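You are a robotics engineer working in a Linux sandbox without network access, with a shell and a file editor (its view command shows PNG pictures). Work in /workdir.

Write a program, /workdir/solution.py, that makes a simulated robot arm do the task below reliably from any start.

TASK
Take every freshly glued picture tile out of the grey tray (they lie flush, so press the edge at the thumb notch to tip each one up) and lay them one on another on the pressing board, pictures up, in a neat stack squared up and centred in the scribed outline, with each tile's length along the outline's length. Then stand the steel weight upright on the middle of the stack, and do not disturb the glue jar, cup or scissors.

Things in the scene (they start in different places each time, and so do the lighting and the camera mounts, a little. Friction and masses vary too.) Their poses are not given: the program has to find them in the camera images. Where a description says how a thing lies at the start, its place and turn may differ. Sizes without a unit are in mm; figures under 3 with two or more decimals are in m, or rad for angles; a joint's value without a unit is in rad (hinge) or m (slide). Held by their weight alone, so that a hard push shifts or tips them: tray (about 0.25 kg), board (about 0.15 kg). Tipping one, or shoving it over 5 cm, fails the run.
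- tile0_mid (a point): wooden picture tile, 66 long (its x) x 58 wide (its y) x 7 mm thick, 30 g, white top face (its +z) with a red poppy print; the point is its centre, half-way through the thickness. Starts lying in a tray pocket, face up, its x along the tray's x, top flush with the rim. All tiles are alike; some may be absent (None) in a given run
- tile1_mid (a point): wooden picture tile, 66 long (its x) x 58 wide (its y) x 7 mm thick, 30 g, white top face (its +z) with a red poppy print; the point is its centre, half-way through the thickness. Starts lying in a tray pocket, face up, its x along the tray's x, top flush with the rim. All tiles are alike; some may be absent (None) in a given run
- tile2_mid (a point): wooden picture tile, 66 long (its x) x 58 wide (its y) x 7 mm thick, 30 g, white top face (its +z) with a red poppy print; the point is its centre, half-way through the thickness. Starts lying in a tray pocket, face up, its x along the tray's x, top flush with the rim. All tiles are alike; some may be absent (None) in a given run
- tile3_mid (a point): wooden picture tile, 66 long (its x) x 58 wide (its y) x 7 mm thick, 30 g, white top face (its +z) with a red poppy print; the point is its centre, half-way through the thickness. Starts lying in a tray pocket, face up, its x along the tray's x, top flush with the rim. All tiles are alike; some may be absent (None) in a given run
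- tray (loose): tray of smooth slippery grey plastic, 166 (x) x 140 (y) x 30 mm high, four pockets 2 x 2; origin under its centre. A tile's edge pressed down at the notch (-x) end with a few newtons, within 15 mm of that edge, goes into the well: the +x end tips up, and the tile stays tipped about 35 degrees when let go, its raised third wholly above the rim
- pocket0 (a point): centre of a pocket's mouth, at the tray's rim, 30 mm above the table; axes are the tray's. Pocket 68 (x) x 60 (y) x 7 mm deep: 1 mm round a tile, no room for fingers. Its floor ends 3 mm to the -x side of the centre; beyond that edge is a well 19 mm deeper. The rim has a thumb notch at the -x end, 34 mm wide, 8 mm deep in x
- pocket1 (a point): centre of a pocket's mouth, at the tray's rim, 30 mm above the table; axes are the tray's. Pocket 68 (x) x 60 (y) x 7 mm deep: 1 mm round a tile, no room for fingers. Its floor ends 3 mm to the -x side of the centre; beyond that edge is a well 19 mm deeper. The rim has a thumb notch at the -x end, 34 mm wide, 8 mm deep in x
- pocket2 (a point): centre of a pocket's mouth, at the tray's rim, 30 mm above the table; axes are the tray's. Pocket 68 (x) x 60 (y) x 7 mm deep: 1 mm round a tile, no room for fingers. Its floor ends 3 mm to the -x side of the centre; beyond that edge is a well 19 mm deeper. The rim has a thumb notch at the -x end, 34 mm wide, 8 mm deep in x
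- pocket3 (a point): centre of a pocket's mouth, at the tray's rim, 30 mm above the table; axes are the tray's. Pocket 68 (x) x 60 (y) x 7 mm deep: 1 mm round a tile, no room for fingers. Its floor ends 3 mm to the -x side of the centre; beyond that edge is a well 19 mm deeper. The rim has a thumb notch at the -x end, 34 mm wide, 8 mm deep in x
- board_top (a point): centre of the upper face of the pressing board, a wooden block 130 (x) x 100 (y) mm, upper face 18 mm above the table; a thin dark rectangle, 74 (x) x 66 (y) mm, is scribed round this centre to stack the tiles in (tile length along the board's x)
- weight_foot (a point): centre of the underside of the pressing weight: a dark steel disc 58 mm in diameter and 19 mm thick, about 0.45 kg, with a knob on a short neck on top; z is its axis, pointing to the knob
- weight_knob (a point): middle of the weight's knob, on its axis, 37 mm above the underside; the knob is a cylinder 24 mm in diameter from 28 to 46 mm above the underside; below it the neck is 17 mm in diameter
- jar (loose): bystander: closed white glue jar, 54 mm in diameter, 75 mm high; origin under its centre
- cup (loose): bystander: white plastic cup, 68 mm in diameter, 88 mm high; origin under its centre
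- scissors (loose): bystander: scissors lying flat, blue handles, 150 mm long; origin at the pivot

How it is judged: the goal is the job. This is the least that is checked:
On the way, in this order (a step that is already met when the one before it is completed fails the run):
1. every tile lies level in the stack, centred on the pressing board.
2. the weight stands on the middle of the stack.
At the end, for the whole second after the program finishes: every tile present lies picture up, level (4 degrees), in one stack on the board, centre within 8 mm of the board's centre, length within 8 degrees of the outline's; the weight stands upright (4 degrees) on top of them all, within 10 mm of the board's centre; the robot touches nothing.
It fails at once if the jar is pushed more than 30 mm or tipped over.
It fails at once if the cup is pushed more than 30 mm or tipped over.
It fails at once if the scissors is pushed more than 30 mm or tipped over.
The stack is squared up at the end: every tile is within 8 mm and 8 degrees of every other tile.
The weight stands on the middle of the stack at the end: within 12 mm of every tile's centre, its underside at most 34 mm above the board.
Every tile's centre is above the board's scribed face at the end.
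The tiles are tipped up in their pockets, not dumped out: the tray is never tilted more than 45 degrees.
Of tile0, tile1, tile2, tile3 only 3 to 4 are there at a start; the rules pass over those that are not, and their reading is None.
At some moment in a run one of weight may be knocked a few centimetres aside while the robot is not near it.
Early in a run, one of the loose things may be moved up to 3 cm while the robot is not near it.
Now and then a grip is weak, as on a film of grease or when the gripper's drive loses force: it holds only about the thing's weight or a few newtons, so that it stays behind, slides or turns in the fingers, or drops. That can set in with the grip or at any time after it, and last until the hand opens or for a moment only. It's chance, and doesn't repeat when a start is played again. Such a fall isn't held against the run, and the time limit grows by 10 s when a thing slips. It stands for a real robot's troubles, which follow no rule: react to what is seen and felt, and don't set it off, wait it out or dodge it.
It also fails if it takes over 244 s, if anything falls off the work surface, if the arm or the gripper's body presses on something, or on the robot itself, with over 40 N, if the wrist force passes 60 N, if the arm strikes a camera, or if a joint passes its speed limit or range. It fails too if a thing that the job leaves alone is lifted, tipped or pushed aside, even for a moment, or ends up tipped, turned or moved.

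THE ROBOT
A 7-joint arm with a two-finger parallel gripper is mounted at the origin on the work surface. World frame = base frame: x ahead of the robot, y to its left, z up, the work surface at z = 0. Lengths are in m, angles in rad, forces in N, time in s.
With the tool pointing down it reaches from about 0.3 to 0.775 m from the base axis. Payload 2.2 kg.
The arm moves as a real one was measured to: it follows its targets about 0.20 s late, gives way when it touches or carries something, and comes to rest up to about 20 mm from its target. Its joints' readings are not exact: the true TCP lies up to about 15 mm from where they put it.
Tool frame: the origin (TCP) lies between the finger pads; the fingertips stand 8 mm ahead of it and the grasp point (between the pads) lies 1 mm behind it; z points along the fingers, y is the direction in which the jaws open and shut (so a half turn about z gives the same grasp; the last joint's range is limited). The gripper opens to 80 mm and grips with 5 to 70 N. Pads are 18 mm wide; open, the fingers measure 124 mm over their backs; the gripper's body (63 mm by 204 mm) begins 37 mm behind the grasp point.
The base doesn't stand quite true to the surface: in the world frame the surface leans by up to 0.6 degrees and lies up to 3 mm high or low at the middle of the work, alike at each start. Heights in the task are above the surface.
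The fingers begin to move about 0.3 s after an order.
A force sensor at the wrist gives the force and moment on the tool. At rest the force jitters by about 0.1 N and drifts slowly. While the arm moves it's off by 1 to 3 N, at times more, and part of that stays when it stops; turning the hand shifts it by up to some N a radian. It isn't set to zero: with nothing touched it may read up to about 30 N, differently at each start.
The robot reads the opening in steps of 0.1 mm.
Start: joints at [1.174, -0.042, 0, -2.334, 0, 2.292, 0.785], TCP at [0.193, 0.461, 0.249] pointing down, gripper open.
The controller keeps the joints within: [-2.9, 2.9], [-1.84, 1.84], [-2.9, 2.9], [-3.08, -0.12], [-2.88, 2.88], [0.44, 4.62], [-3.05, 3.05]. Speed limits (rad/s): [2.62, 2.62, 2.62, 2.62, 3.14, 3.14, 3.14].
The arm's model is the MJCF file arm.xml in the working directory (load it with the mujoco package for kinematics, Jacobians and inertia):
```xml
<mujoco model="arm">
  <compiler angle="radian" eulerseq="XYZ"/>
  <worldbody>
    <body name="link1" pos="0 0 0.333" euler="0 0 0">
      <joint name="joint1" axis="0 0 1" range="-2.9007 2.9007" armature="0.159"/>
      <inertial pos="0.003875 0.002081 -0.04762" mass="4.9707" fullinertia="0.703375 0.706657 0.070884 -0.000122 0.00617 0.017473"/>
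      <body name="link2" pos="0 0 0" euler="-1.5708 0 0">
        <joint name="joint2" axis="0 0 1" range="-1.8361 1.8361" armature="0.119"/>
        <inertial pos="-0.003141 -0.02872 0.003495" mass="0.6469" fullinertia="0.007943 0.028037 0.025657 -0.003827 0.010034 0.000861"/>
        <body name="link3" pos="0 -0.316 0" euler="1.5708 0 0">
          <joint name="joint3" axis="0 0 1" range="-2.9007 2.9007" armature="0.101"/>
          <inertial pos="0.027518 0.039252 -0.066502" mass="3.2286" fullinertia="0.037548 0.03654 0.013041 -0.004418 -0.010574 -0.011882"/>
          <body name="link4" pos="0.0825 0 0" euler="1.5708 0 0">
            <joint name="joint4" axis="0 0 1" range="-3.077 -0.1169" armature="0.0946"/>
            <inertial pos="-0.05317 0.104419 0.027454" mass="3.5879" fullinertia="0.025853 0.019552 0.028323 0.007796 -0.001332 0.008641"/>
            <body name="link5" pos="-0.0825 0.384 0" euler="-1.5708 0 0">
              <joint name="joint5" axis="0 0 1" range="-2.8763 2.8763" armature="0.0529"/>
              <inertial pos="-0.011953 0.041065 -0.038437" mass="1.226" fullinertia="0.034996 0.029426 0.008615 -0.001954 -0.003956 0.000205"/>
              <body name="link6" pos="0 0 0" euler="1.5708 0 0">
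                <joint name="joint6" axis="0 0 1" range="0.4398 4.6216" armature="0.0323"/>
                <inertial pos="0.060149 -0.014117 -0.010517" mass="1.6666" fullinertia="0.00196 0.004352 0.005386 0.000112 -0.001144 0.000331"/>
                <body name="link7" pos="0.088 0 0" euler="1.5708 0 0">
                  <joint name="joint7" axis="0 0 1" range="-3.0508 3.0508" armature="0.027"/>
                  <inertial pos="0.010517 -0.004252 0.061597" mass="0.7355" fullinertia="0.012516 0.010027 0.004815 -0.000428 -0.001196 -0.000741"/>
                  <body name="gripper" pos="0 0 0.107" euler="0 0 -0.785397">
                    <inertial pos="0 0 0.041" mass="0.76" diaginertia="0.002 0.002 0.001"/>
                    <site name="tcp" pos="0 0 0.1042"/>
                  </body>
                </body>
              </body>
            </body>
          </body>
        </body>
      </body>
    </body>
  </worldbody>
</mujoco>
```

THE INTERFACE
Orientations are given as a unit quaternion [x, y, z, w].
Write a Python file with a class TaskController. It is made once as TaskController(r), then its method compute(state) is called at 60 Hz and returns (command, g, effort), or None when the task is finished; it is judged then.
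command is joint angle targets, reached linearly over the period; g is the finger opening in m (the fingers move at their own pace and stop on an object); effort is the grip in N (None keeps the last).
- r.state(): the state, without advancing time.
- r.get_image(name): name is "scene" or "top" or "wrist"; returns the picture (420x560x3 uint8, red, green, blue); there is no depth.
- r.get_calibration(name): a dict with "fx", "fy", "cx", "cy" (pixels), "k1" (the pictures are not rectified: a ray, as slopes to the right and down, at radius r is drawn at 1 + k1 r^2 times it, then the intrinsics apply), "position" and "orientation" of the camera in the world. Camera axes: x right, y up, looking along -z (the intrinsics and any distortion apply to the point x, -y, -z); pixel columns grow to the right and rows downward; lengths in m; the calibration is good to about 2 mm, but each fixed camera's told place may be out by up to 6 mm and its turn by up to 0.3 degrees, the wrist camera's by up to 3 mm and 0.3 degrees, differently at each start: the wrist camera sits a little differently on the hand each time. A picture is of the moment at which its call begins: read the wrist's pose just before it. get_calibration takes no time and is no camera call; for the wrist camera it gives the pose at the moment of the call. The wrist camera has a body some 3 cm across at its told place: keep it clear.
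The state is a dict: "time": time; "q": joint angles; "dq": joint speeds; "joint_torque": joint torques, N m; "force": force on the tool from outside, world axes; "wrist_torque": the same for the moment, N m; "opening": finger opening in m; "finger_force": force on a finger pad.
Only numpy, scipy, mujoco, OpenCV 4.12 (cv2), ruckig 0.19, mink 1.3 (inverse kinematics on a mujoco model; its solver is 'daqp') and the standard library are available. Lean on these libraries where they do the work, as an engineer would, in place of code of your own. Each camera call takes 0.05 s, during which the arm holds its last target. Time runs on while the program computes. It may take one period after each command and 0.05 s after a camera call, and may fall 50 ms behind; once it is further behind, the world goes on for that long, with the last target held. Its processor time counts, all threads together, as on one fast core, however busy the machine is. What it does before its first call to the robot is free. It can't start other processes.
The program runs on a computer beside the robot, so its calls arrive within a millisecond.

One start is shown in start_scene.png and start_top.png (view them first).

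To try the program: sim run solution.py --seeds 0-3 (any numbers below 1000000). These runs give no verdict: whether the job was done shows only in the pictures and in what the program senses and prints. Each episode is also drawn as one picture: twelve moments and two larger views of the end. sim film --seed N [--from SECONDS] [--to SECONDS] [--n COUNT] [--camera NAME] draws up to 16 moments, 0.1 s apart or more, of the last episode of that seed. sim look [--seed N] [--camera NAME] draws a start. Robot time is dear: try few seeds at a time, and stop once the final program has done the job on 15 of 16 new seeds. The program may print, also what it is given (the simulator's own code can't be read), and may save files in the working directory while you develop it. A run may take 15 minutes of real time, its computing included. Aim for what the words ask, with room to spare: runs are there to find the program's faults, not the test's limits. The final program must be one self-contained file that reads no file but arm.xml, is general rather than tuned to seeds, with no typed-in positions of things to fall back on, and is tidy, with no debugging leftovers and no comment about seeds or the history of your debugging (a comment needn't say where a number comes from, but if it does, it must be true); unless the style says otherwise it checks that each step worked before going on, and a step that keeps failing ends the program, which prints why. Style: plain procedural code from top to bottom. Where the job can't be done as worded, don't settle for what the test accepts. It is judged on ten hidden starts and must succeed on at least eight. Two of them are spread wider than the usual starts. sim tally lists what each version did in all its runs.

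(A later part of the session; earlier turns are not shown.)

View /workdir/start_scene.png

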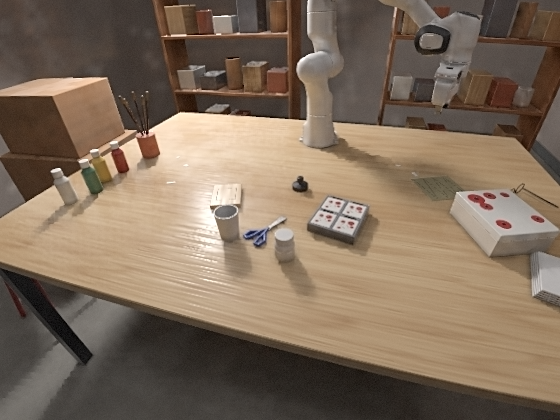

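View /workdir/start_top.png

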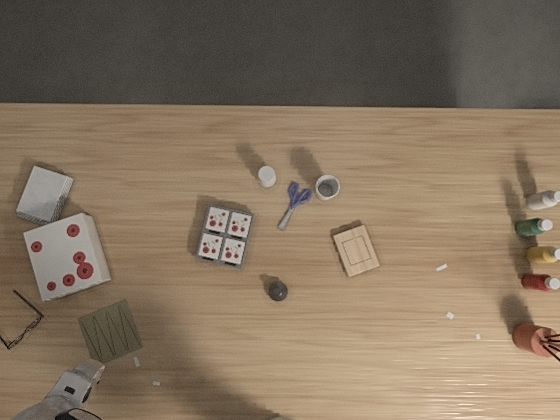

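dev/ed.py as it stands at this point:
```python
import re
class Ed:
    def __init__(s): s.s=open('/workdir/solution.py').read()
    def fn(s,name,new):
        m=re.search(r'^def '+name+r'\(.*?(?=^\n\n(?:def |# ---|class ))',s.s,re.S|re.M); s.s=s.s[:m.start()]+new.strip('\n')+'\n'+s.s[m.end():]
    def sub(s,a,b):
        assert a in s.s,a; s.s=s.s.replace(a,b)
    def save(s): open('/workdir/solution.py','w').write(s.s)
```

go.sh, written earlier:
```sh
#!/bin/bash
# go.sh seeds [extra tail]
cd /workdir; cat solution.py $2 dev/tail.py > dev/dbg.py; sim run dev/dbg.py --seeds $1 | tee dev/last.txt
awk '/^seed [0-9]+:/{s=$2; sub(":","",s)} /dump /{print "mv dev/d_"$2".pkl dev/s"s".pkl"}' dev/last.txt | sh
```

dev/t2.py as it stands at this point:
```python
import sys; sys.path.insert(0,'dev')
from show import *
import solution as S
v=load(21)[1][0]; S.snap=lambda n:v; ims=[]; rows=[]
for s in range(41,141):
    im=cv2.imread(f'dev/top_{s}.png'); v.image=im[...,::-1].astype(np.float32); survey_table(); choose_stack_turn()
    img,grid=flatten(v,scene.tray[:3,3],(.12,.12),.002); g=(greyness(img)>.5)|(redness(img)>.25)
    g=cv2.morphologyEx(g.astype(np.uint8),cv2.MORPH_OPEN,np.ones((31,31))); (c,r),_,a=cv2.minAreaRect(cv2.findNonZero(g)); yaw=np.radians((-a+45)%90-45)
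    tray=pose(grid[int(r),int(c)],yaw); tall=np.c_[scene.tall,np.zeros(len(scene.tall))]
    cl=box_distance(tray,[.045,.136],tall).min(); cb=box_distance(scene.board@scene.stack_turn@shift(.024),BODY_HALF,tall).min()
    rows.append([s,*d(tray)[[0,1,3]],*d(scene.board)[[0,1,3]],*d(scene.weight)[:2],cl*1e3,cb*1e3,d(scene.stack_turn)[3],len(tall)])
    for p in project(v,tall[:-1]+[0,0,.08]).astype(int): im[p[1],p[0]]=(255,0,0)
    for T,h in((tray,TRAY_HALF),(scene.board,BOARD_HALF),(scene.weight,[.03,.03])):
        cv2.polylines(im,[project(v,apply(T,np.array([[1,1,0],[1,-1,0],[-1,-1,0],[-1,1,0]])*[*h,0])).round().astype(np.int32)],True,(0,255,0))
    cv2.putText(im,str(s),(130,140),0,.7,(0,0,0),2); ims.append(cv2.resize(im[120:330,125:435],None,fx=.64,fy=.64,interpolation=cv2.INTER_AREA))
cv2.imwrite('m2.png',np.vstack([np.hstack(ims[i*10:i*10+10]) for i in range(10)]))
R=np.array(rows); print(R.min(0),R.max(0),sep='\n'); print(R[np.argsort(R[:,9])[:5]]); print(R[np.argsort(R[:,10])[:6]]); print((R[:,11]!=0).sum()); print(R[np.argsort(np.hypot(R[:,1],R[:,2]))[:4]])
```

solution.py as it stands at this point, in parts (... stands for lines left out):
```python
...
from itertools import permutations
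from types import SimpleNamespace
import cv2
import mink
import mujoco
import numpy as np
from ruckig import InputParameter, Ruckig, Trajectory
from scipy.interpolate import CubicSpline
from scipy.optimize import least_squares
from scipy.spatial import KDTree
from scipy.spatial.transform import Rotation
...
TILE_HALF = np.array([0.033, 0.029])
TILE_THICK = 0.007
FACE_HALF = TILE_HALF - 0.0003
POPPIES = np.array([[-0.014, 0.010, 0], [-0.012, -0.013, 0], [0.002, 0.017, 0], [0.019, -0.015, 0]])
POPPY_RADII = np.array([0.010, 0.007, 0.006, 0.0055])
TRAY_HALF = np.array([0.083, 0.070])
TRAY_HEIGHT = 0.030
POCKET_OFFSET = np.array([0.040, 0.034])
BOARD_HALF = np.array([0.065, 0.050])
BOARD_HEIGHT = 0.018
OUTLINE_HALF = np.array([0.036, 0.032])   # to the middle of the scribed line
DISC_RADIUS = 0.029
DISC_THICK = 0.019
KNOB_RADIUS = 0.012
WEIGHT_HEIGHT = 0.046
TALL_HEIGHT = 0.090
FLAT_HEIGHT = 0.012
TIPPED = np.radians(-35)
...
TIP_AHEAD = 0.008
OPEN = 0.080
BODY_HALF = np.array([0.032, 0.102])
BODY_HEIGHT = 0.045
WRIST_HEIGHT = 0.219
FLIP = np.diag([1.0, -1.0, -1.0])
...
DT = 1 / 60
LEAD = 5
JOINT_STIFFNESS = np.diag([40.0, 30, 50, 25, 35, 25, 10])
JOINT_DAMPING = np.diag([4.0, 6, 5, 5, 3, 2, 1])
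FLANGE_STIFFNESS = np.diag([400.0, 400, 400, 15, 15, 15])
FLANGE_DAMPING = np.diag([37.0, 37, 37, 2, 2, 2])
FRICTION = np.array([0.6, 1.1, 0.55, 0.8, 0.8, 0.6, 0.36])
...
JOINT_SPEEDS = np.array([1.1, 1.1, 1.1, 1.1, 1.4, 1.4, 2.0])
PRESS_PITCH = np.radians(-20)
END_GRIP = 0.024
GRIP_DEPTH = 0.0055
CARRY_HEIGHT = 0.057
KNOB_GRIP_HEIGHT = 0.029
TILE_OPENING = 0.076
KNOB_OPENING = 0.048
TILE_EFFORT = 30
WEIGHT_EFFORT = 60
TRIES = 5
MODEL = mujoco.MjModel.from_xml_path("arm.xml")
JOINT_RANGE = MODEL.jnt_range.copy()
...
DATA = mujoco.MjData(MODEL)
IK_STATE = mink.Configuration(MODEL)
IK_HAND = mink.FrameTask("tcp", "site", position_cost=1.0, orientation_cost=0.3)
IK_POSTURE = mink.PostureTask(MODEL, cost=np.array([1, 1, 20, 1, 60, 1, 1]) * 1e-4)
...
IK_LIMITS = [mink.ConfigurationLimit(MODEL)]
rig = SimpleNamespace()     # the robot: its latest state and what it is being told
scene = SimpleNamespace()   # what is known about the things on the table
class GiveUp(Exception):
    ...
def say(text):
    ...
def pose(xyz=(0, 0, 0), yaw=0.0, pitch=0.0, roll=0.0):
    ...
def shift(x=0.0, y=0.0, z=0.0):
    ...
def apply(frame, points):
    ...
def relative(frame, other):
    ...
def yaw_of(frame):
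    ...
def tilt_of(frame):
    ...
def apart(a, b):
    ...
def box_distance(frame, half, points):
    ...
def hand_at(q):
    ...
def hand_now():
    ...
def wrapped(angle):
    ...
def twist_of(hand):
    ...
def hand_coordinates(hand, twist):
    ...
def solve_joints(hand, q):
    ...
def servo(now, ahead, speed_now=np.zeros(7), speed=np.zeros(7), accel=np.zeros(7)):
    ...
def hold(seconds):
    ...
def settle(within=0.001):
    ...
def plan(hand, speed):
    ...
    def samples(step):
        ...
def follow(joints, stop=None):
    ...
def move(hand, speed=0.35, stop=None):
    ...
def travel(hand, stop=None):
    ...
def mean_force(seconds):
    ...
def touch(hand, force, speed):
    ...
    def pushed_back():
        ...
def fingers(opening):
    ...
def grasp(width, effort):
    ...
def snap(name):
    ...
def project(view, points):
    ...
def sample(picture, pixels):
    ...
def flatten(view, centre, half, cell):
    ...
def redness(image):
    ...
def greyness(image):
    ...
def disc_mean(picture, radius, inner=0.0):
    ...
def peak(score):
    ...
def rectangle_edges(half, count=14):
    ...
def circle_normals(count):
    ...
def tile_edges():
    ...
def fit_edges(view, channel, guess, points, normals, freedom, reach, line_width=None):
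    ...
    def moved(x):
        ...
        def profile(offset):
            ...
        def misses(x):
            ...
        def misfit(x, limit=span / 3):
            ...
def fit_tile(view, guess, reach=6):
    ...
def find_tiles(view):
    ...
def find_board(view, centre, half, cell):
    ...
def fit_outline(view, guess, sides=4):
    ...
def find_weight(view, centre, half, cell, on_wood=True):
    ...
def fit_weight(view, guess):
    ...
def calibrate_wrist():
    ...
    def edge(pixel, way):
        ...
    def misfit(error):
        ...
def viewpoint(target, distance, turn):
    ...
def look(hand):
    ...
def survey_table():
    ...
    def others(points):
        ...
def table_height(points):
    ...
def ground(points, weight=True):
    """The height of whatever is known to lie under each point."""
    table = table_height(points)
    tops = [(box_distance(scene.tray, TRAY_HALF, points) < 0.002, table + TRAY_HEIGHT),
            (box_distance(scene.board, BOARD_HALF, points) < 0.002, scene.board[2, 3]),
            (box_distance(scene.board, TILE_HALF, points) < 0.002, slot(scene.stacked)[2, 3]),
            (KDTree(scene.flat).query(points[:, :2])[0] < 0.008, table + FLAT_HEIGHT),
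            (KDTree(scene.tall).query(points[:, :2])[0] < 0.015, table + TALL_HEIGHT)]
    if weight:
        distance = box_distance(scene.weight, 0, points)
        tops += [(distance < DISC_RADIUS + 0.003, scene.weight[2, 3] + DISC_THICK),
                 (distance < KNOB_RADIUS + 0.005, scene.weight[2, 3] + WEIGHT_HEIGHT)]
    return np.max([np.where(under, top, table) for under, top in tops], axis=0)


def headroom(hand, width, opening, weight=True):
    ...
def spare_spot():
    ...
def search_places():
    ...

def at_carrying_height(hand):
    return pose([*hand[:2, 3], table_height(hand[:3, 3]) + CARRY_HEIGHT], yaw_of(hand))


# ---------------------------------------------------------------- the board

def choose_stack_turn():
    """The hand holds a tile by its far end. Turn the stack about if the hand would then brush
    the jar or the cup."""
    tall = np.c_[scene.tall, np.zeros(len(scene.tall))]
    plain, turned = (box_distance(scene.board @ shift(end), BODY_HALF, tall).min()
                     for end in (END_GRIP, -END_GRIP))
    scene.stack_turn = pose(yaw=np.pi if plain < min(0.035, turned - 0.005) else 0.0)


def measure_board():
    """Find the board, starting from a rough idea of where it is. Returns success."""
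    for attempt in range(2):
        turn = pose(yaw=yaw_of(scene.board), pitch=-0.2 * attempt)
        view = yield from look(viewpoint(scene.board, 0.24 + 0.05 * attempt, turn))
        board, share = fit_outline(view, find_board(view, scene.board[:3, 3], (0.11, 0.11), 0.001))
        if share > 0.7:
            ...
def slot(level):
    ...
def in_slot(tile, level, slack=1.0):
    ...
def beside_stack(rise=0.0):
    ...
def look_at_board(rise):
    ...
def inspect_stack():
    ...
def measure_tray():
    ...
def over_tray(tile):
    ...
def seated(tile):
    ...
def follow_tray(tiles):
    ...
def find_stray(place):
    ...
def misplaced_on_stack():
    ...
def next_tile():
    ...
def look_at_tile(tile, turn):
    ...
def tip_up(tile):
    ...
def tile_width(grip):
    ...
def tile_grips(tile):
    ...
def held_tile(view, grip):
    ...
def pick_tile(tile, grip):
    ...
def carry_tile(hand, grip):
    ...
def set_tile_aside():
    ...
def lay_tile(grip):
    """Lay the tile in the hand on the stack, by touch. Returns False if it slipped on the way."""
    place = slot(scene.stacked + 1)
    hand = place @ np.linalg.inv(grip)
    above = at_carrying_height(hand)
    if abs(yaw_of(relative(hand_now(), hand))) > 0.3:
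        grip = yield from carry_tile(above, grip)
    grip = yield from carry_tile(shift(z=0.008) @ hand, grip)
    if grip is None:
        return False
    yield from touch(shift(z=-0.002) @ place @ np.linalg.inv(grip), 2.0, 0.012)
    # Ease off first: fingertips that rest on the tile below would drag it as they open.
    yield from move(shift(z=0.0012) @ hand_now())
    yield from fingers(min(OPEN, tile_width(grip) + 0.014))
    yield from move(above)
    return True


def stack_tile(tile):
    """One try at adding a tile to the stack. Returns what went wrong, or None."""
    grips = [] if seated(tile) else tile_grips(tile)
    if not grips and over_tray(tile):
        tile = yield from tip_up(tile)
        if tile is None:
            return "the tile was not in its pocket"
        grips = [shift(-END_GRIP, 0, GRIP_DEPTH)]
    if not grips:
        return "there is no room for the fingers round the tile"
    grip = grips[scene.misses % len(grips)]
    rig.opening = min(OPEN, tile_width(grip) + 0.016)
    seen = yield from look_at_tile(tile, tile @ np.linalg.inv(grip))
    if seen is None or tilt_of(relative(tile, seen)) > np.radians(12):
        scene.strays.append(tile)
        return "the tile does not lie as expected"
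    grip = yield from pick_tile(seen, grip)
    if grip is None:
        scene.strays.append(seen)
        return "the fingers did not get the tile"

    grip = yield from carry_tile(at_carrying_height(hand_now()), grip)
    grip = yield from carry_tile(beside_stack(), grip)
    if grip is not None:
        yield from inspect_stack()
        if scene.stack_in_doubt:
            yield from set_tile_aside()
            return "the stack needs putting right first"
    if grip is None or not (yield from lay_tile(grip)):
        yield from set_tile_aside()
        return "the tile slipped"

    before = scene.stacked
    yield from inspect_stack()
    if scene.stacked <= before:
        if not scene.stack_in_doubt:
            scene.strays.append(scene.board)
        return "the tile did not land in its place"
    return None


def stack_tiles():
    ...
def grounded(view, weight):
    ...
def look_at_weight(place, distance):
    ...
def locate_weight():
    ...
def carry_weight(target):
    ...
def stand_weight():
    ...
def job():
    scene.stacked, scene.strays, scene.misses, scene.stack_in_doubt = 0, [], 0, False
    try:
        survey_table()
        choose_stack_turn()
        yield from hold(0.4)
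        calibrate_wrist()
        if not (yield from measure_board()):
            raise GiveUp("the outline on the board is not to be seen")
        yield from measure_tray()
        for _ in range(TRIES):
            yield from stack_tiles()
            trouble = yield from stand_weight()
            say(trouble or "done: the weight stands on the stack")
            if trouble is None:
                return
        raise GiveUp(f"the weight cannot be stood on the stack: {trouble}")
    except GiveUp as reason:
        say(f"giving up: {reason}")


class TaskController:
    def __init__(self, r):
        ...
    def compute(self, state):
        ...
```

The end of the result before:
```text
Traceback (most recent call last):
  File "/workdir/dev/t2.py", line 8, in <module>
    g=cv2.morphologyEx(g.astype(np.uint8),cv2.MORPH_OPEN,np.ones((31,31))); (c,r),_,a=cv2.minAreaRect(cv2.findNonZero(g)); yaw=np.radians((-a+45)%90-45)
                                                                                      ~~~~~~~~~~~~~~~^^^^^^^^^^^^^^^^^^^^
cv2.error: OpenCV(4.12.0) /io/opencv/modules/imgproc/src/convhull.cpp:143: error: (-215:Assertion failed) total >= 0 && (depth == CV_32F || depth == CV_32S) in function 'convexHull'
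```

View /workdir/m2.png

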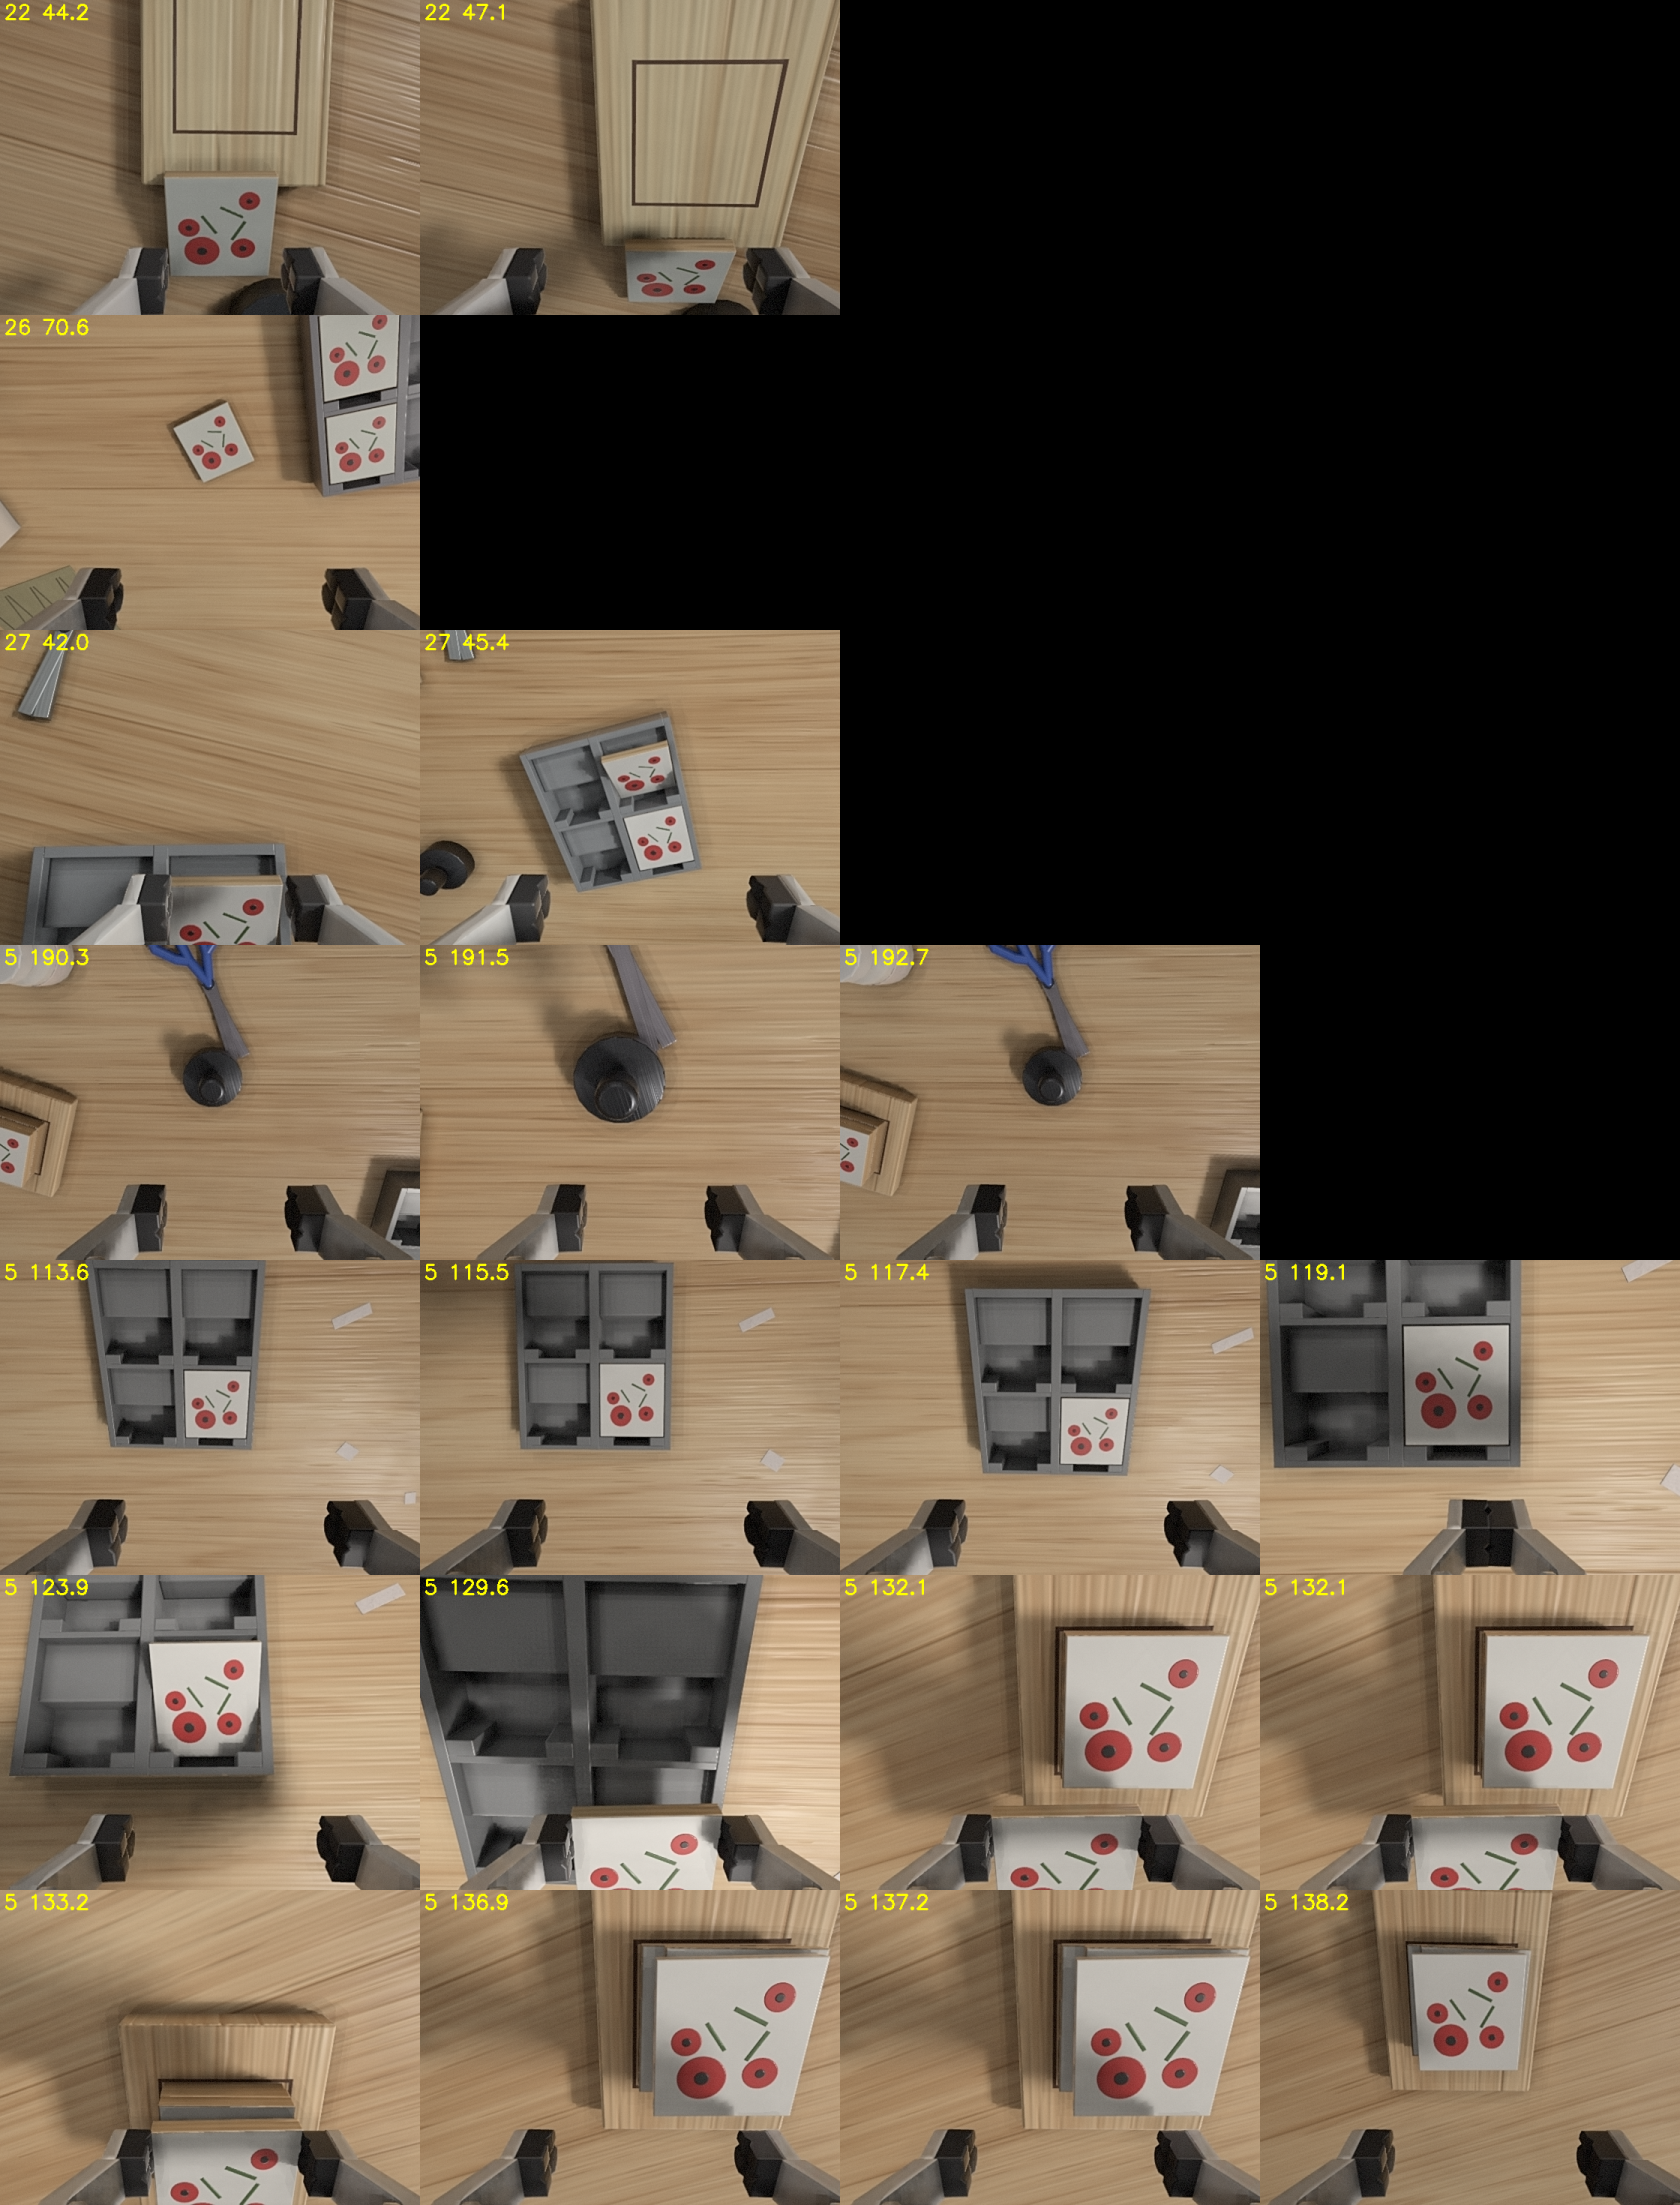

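```bash
cd /workdir; sed -i 's/g=cv2.morphologyEx(g.astype(np.uint8),cv2.MORPH_OPEN,np.ones((31,31)));/g=cv2.morphologyEx(cv2.morphologyEx(g.astype(np.uint8),cv2.MORPH_CLOSE,np.ones((7,7))),cv2.MORPH_OPEN,cv2.getStructuringElement(2,(33,33)));/' dev/t2.py; python dev/t2.py
```

```text
[  41.   444.  -348.   -45.   412.6 -373.7  -26.   424.  -144.    20.8    4.8    0.   415. ]
[140.  690.  314.   42.5 701.6 298.6  22.  634.  124.  289.4 323.3 180.  760. ]
[[ 115.   644.  -153.   -45.   662.6  258.7   -2.   600.    72.    20.8  103.1    0.   500. ]
 [  91.   690.    58.     3.   658.1 -267.7    6.   542.  -118.    26.    42.1    0.   607. ]
 [ 116.   659.  -142.    40.6  645.   238.8  -18.   622.    36.    35.4  104.6    0.   534. ]
 [  67.   602.  -186.   -10.3  613.9  215.7  -10.   516.   -30.    51.4  118.1    0.   441. ]
 [ 139.   620.  -198.   -15.9  575.6  243.6  -22.   510.    90.    55.7  207.     0.   565. ]]
[[  61.   614.  -250.     5.7  683.1  167.9   18.   424.   -74.    70.4    4.8    0.   436. ]
 [  60.   645.  -220.    25.2  692.6   91.6   22.   464.   116.    97.3   21.4  180.   573. ]
 [  71.   534.   177.    42.5  652.2 -159.4  -22.   540.   -38.    79.3   22.5  180.   679. ]
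 [  91.   690.    58.     3.   658.1 -267.7    6.   542.  -118.    26.    42.1    0.   607. ]
 [  94.   444.  -281.   -17.4  673.5  230.2   14.   496.    96.   265.5   45.4    0.   439. ]
 [  78.   468.  -245.     0.   682.   150.5   -6.   570.   -40.   249.8   47.2    0.   462. ]]
6
[[  74.   457.    90.    21.8  412.6 -147.4    2.   544.   -14.   241.2  323.3    0.   466. ]
 [ 111.   486.   104.    13.   576.5 -333.9   22.   586.   -44.   175.9  168.8    0.   428. ]
 [  70.   481.   142.    17.5  503.7 -132.6  -26.   516.   -12.   239.1  174.3    0.   422. ]
 [ 110.   462.  -202.    16.4  646.5  243.9    6.   560.    84.   256.7  148.2    0.   554. ]]
```

View /workdir/m2.png

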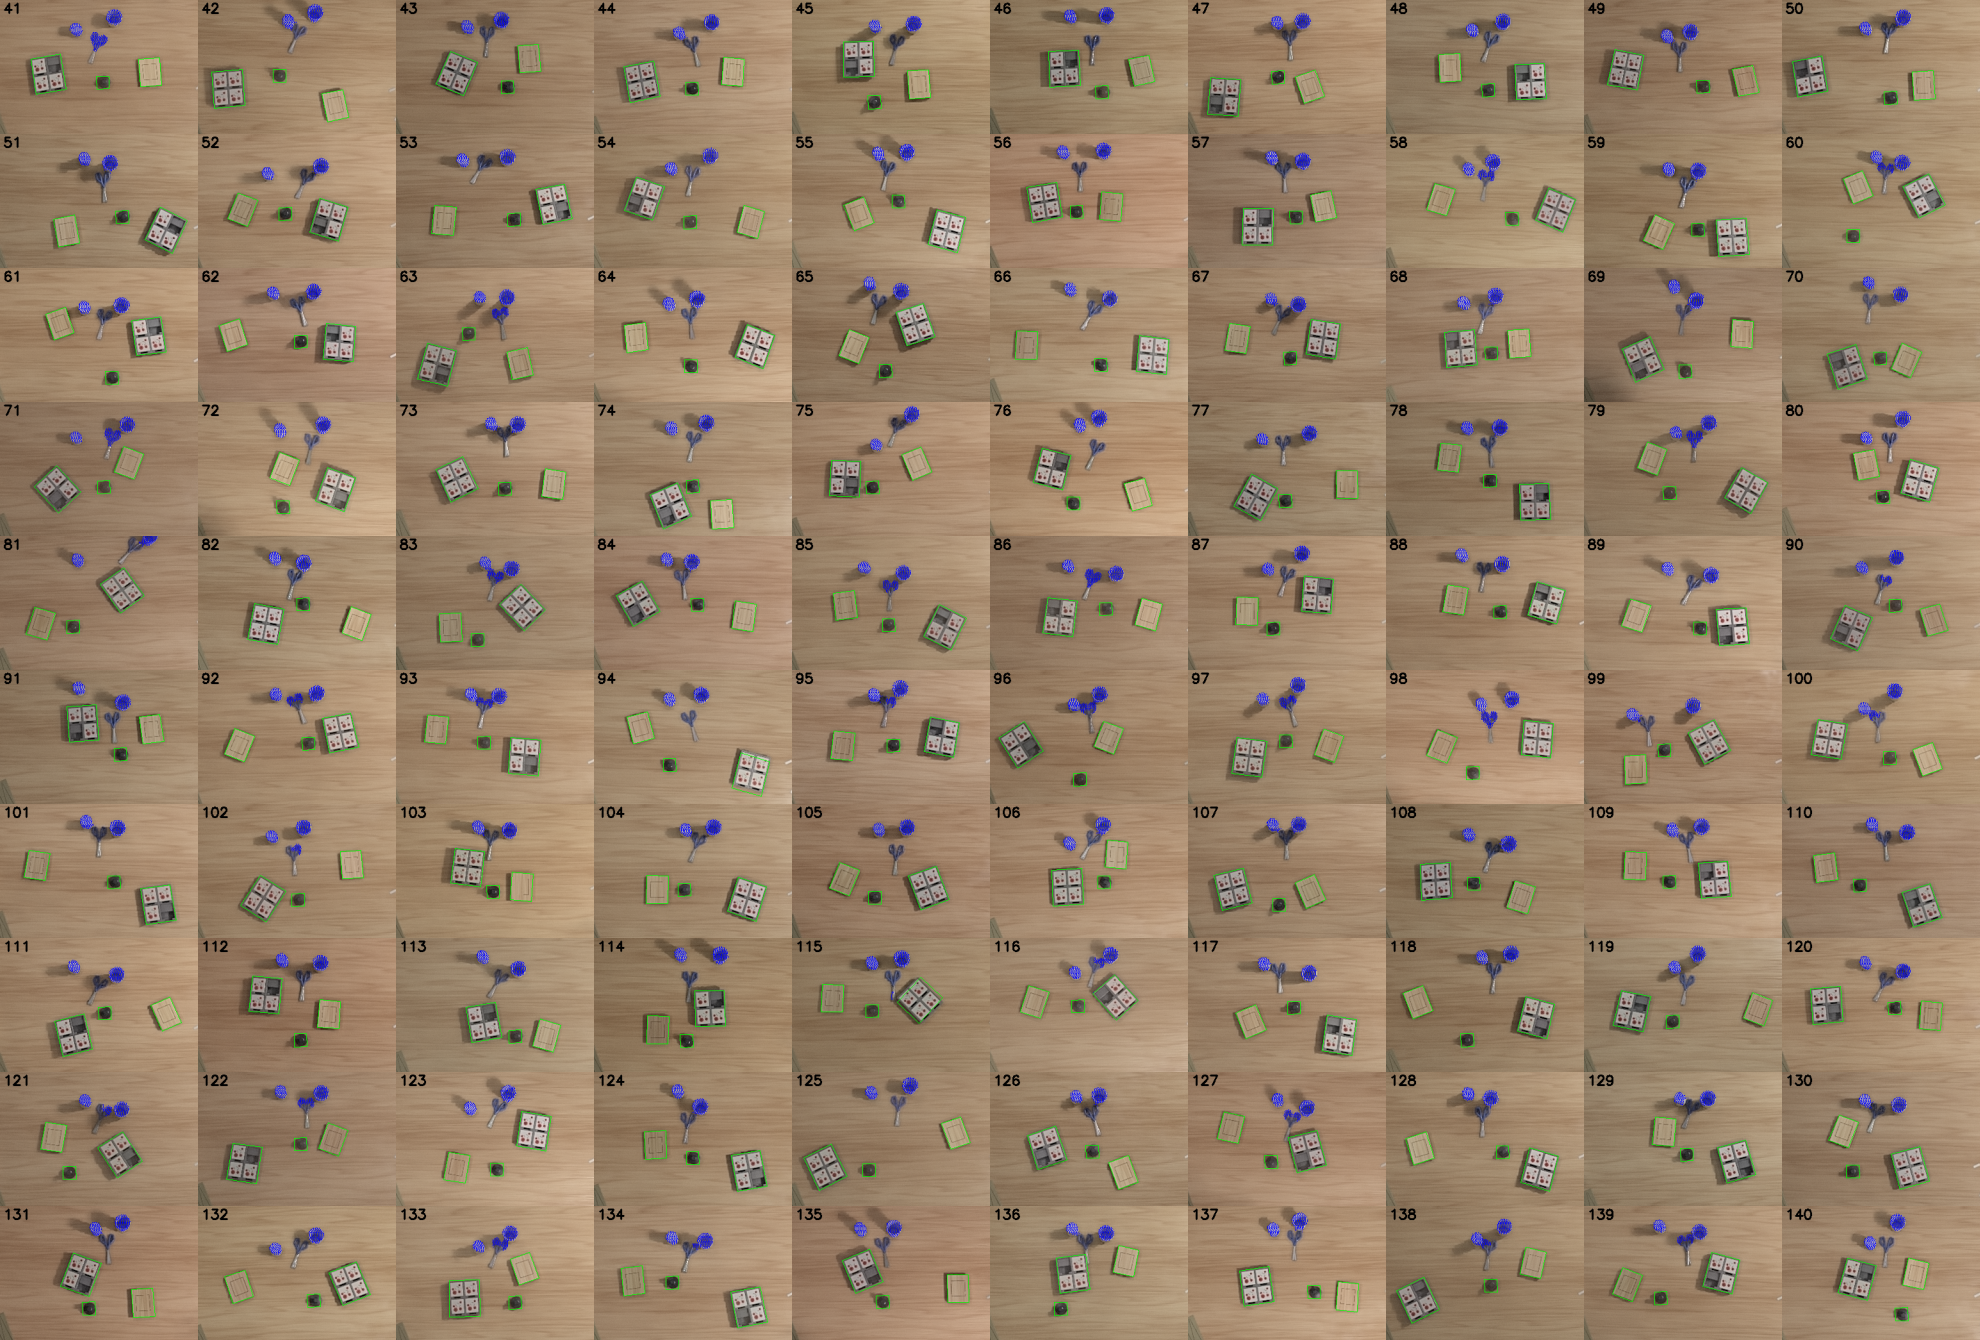

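```bash
cd /workdir; python - <<'E'
import sys,re; sys.path.insert(0,'dev')
from ed import Ed
e=Ed()
e.fn('choose_stack_turn','''
def choose_stack_turn():
    """The hand holds a tile from the tray by its far end. Turn the stack about if the hand would
    then come close to the jar or the cup, and note if it does so either way."""
    tall = np.c_[scene.tall, np.zeros(len(scene.tall))]
    plain, turned = (box_distance(scene.board @ shift(end), BODY_HALF, tall).min()
                     for end in (END_GRIP, -END_GRIP))
    scene.cramped = max(plain, turned) < 0.012
    turn = plain < min(0.035, turned - 0.005) and not scene.cramped
    scene.stack_turn = pose(yaw=np.pi if turn else 0.0)
''')
e.sub('''    if not grips and over_tray(tile):
        tile''','''    in_pocket = not grips and over_tray(tile)
    if in_pocket:
        tile''')
e.sub('''    grip = yield from carry_tile(beside_stack(), grip)
''','''    if scene.cramped and over_tray(seen):
        yield from set_tile_aside()
        return "there is no room beside the stack for this grip"
    grip = yield from carry_tile(beside_stack(), grip)
''')
e.sub('''    in_pocket = not grips and over_tray(tile)
    if in_pocket:
        tile''','''    if not grips and over_tray(tile):
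        tile''')
e.sub('''    if abs(yaw_of(relative(hand_now(), hand))) > 0.3:
        grip = yield from carry_tile(above, grip)
''','''    grip = yield from carry_tile(above, grip)
''')
e.sub('''        if not (yield from measure_board()):
            raise GiveUp("the outline on the board is not to be seen")
''','''        rough = scene.board
        if not (yield from measure_board()):
            raise GiveUp("the outline on the board is not to be seen")
        # Bring the bystanders from the top camera's reckoning into the arm's.
        offset = np.clip(scene.board[:2, 3] - rough[:2, 3], -0.02, 0.02)
        scene.tall, scene.flat = scene.tall + offset, scene.flat + offset
''')
e.sub("query(points[:, :2])[0] < 0.015, table + TALL_HEIGHT","query(points[:, :2])[0] < 0.02, table + TALL_HEIGHT")
e.save()
E
dev/go.sh 61,74,115,91
```

```text
seed 61: ran (58.95 s, 0.83 s of it while the program computed)
  peaks (forces smoothed over 0.04 s; joint_speed as a share of its limit): {'wrist_N': 10.85, 'joint_speed': 0.64}
  printed:
      26.7 s  there is no room beside the stack for this grip
      43.4 s  slot 3 [2.1, -0.2, -1.5, -0.1, -0.7, -1.9]
      43.4 s  3 of 3 tiles stacked
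      57.4 s  done: the weight stands on the stack
    weight err [1.9, -2.4, 21.0] turn 0.0 min shares {'outline': 0.75, 'weight': 0.79, 'held': 0.9}
    dump 2162749 mount [ 1.3  -0.85 -1.91]
seed 74: ran (84.3 s, 0.97 s of it while the program computed)
  peaks (forces smoothed over 0.04 s; joint_speed as a share of its limit): {'wrist_N': 5.79, 'joint_speed': 0.59}
  printed:
      27.9 s  slot 1 [1.9, 1.9, 1.1, -0.7, -1.0, -1.3]
      27.9 s  1 of 3 tiles stacked
      48.5 s  slot 2 [1.7, 1.7, -0.1, -0.1, -0.7, -1.5]
      48.5 s  2 of 3 tiles stacked
      69.9 s  slot 3 [1.8, 2.3, 0.5, -0.0, -1.2, -1.3]
      69.9 s  3 of 3 tiles stacked
      82.8 s  done: the weight stands on the stack
    weight err [-0.2, -1.1, 21.0] turn 0.0 min shares {'outline': 1.0, 'weight': 0.73, 'held': 0.78}
    dump 2162985 mount [-0.22  2.18 -1.87]
seed 115: ran (150.62 s, 1.55 s of it while the program computed)
  peaks (forces smoothed over 0.04 s; joint_speed as a share of its limit): {'wrist_N': 5.86, 'joint_speed': 0.51}
  printed:
      25.8 s  the tile slipped
      42.0 s  slot 1 [2.8, 0.6, 1.2, -0.2, -1.0, -0.4]
      42.0 s  1 of 4 tiles stacked
      68.2 s  slot 2 [1.9, 1.0, 0.5, -0.2, -1.8, -1.1]
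      68.2 s  2 of 4 tiles stacked
      95.7 s  the tile slipped
     110.2 s  slot 3 [1.5, 1.3, 0.3, -0.0, -1.6, -1.3]
     110.2 s  3 of 4 tiles stacked
     135.7 s  slot 4 [1.8, 1.7, 0.2, -0.1, -1.7, -1.2]
     135.7 s  4 of 4 tiles stacked
     148.9 s  done: the weight stands on the stack
    weight err [-0.6, -1.5, 28.0] turn 0.0 min shares {'outline': 0.7, 'weight': 0.92, 'held': 0.46}
    dump 2163322 mount [ 0.13  2.09 -3.14]
seed 91: ran (97.31 s, 0.99 s of it while the program computed)
  peaks (forces smoothed over 0.04 s; joint_speed as a share of its limit): {'wrist_N': 6.08, 'joint_speed': 0.45}
  printed:
      27.2 s  slot 1 [1.8, 0.7, -0.1, -0.1, -0.1, -1.6]
      27.2 s  1 of 3 tiles stacked
      50.2 s  slot 2 [1.3, 1.5, -0.3, 0.1, -0.2, -1.7]
      50.2 s  2 of 3 tiles stacked
      72.8 s  slot 3 [0.5, 1.9, -0.4, 0.2, -0.3, -1.9]
      72.8 s  3 of 3 tiles stacked
      83.7 s  the weight slipped
      95.8 s  done: the weight stands on the stack
    weight err [-1.5, -2.1, 21.0] turn 0.0 min shares {'outline': 0.91, 'weight': 0.83, 'held': 0.63}
    dump 2163035 mount [-1.26  1.18  0.78]
seed 61 drawn, picture: /workdir/pics/film_22_61.png
seed 74 drawn, picture: /workdir/pics/film_22_74.png
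seed 91 drawn, picture: /workdir/pics/film_22_91.png
seed 115 drawn, picture: /workdir/pics/film_22_115.png
4 run
```

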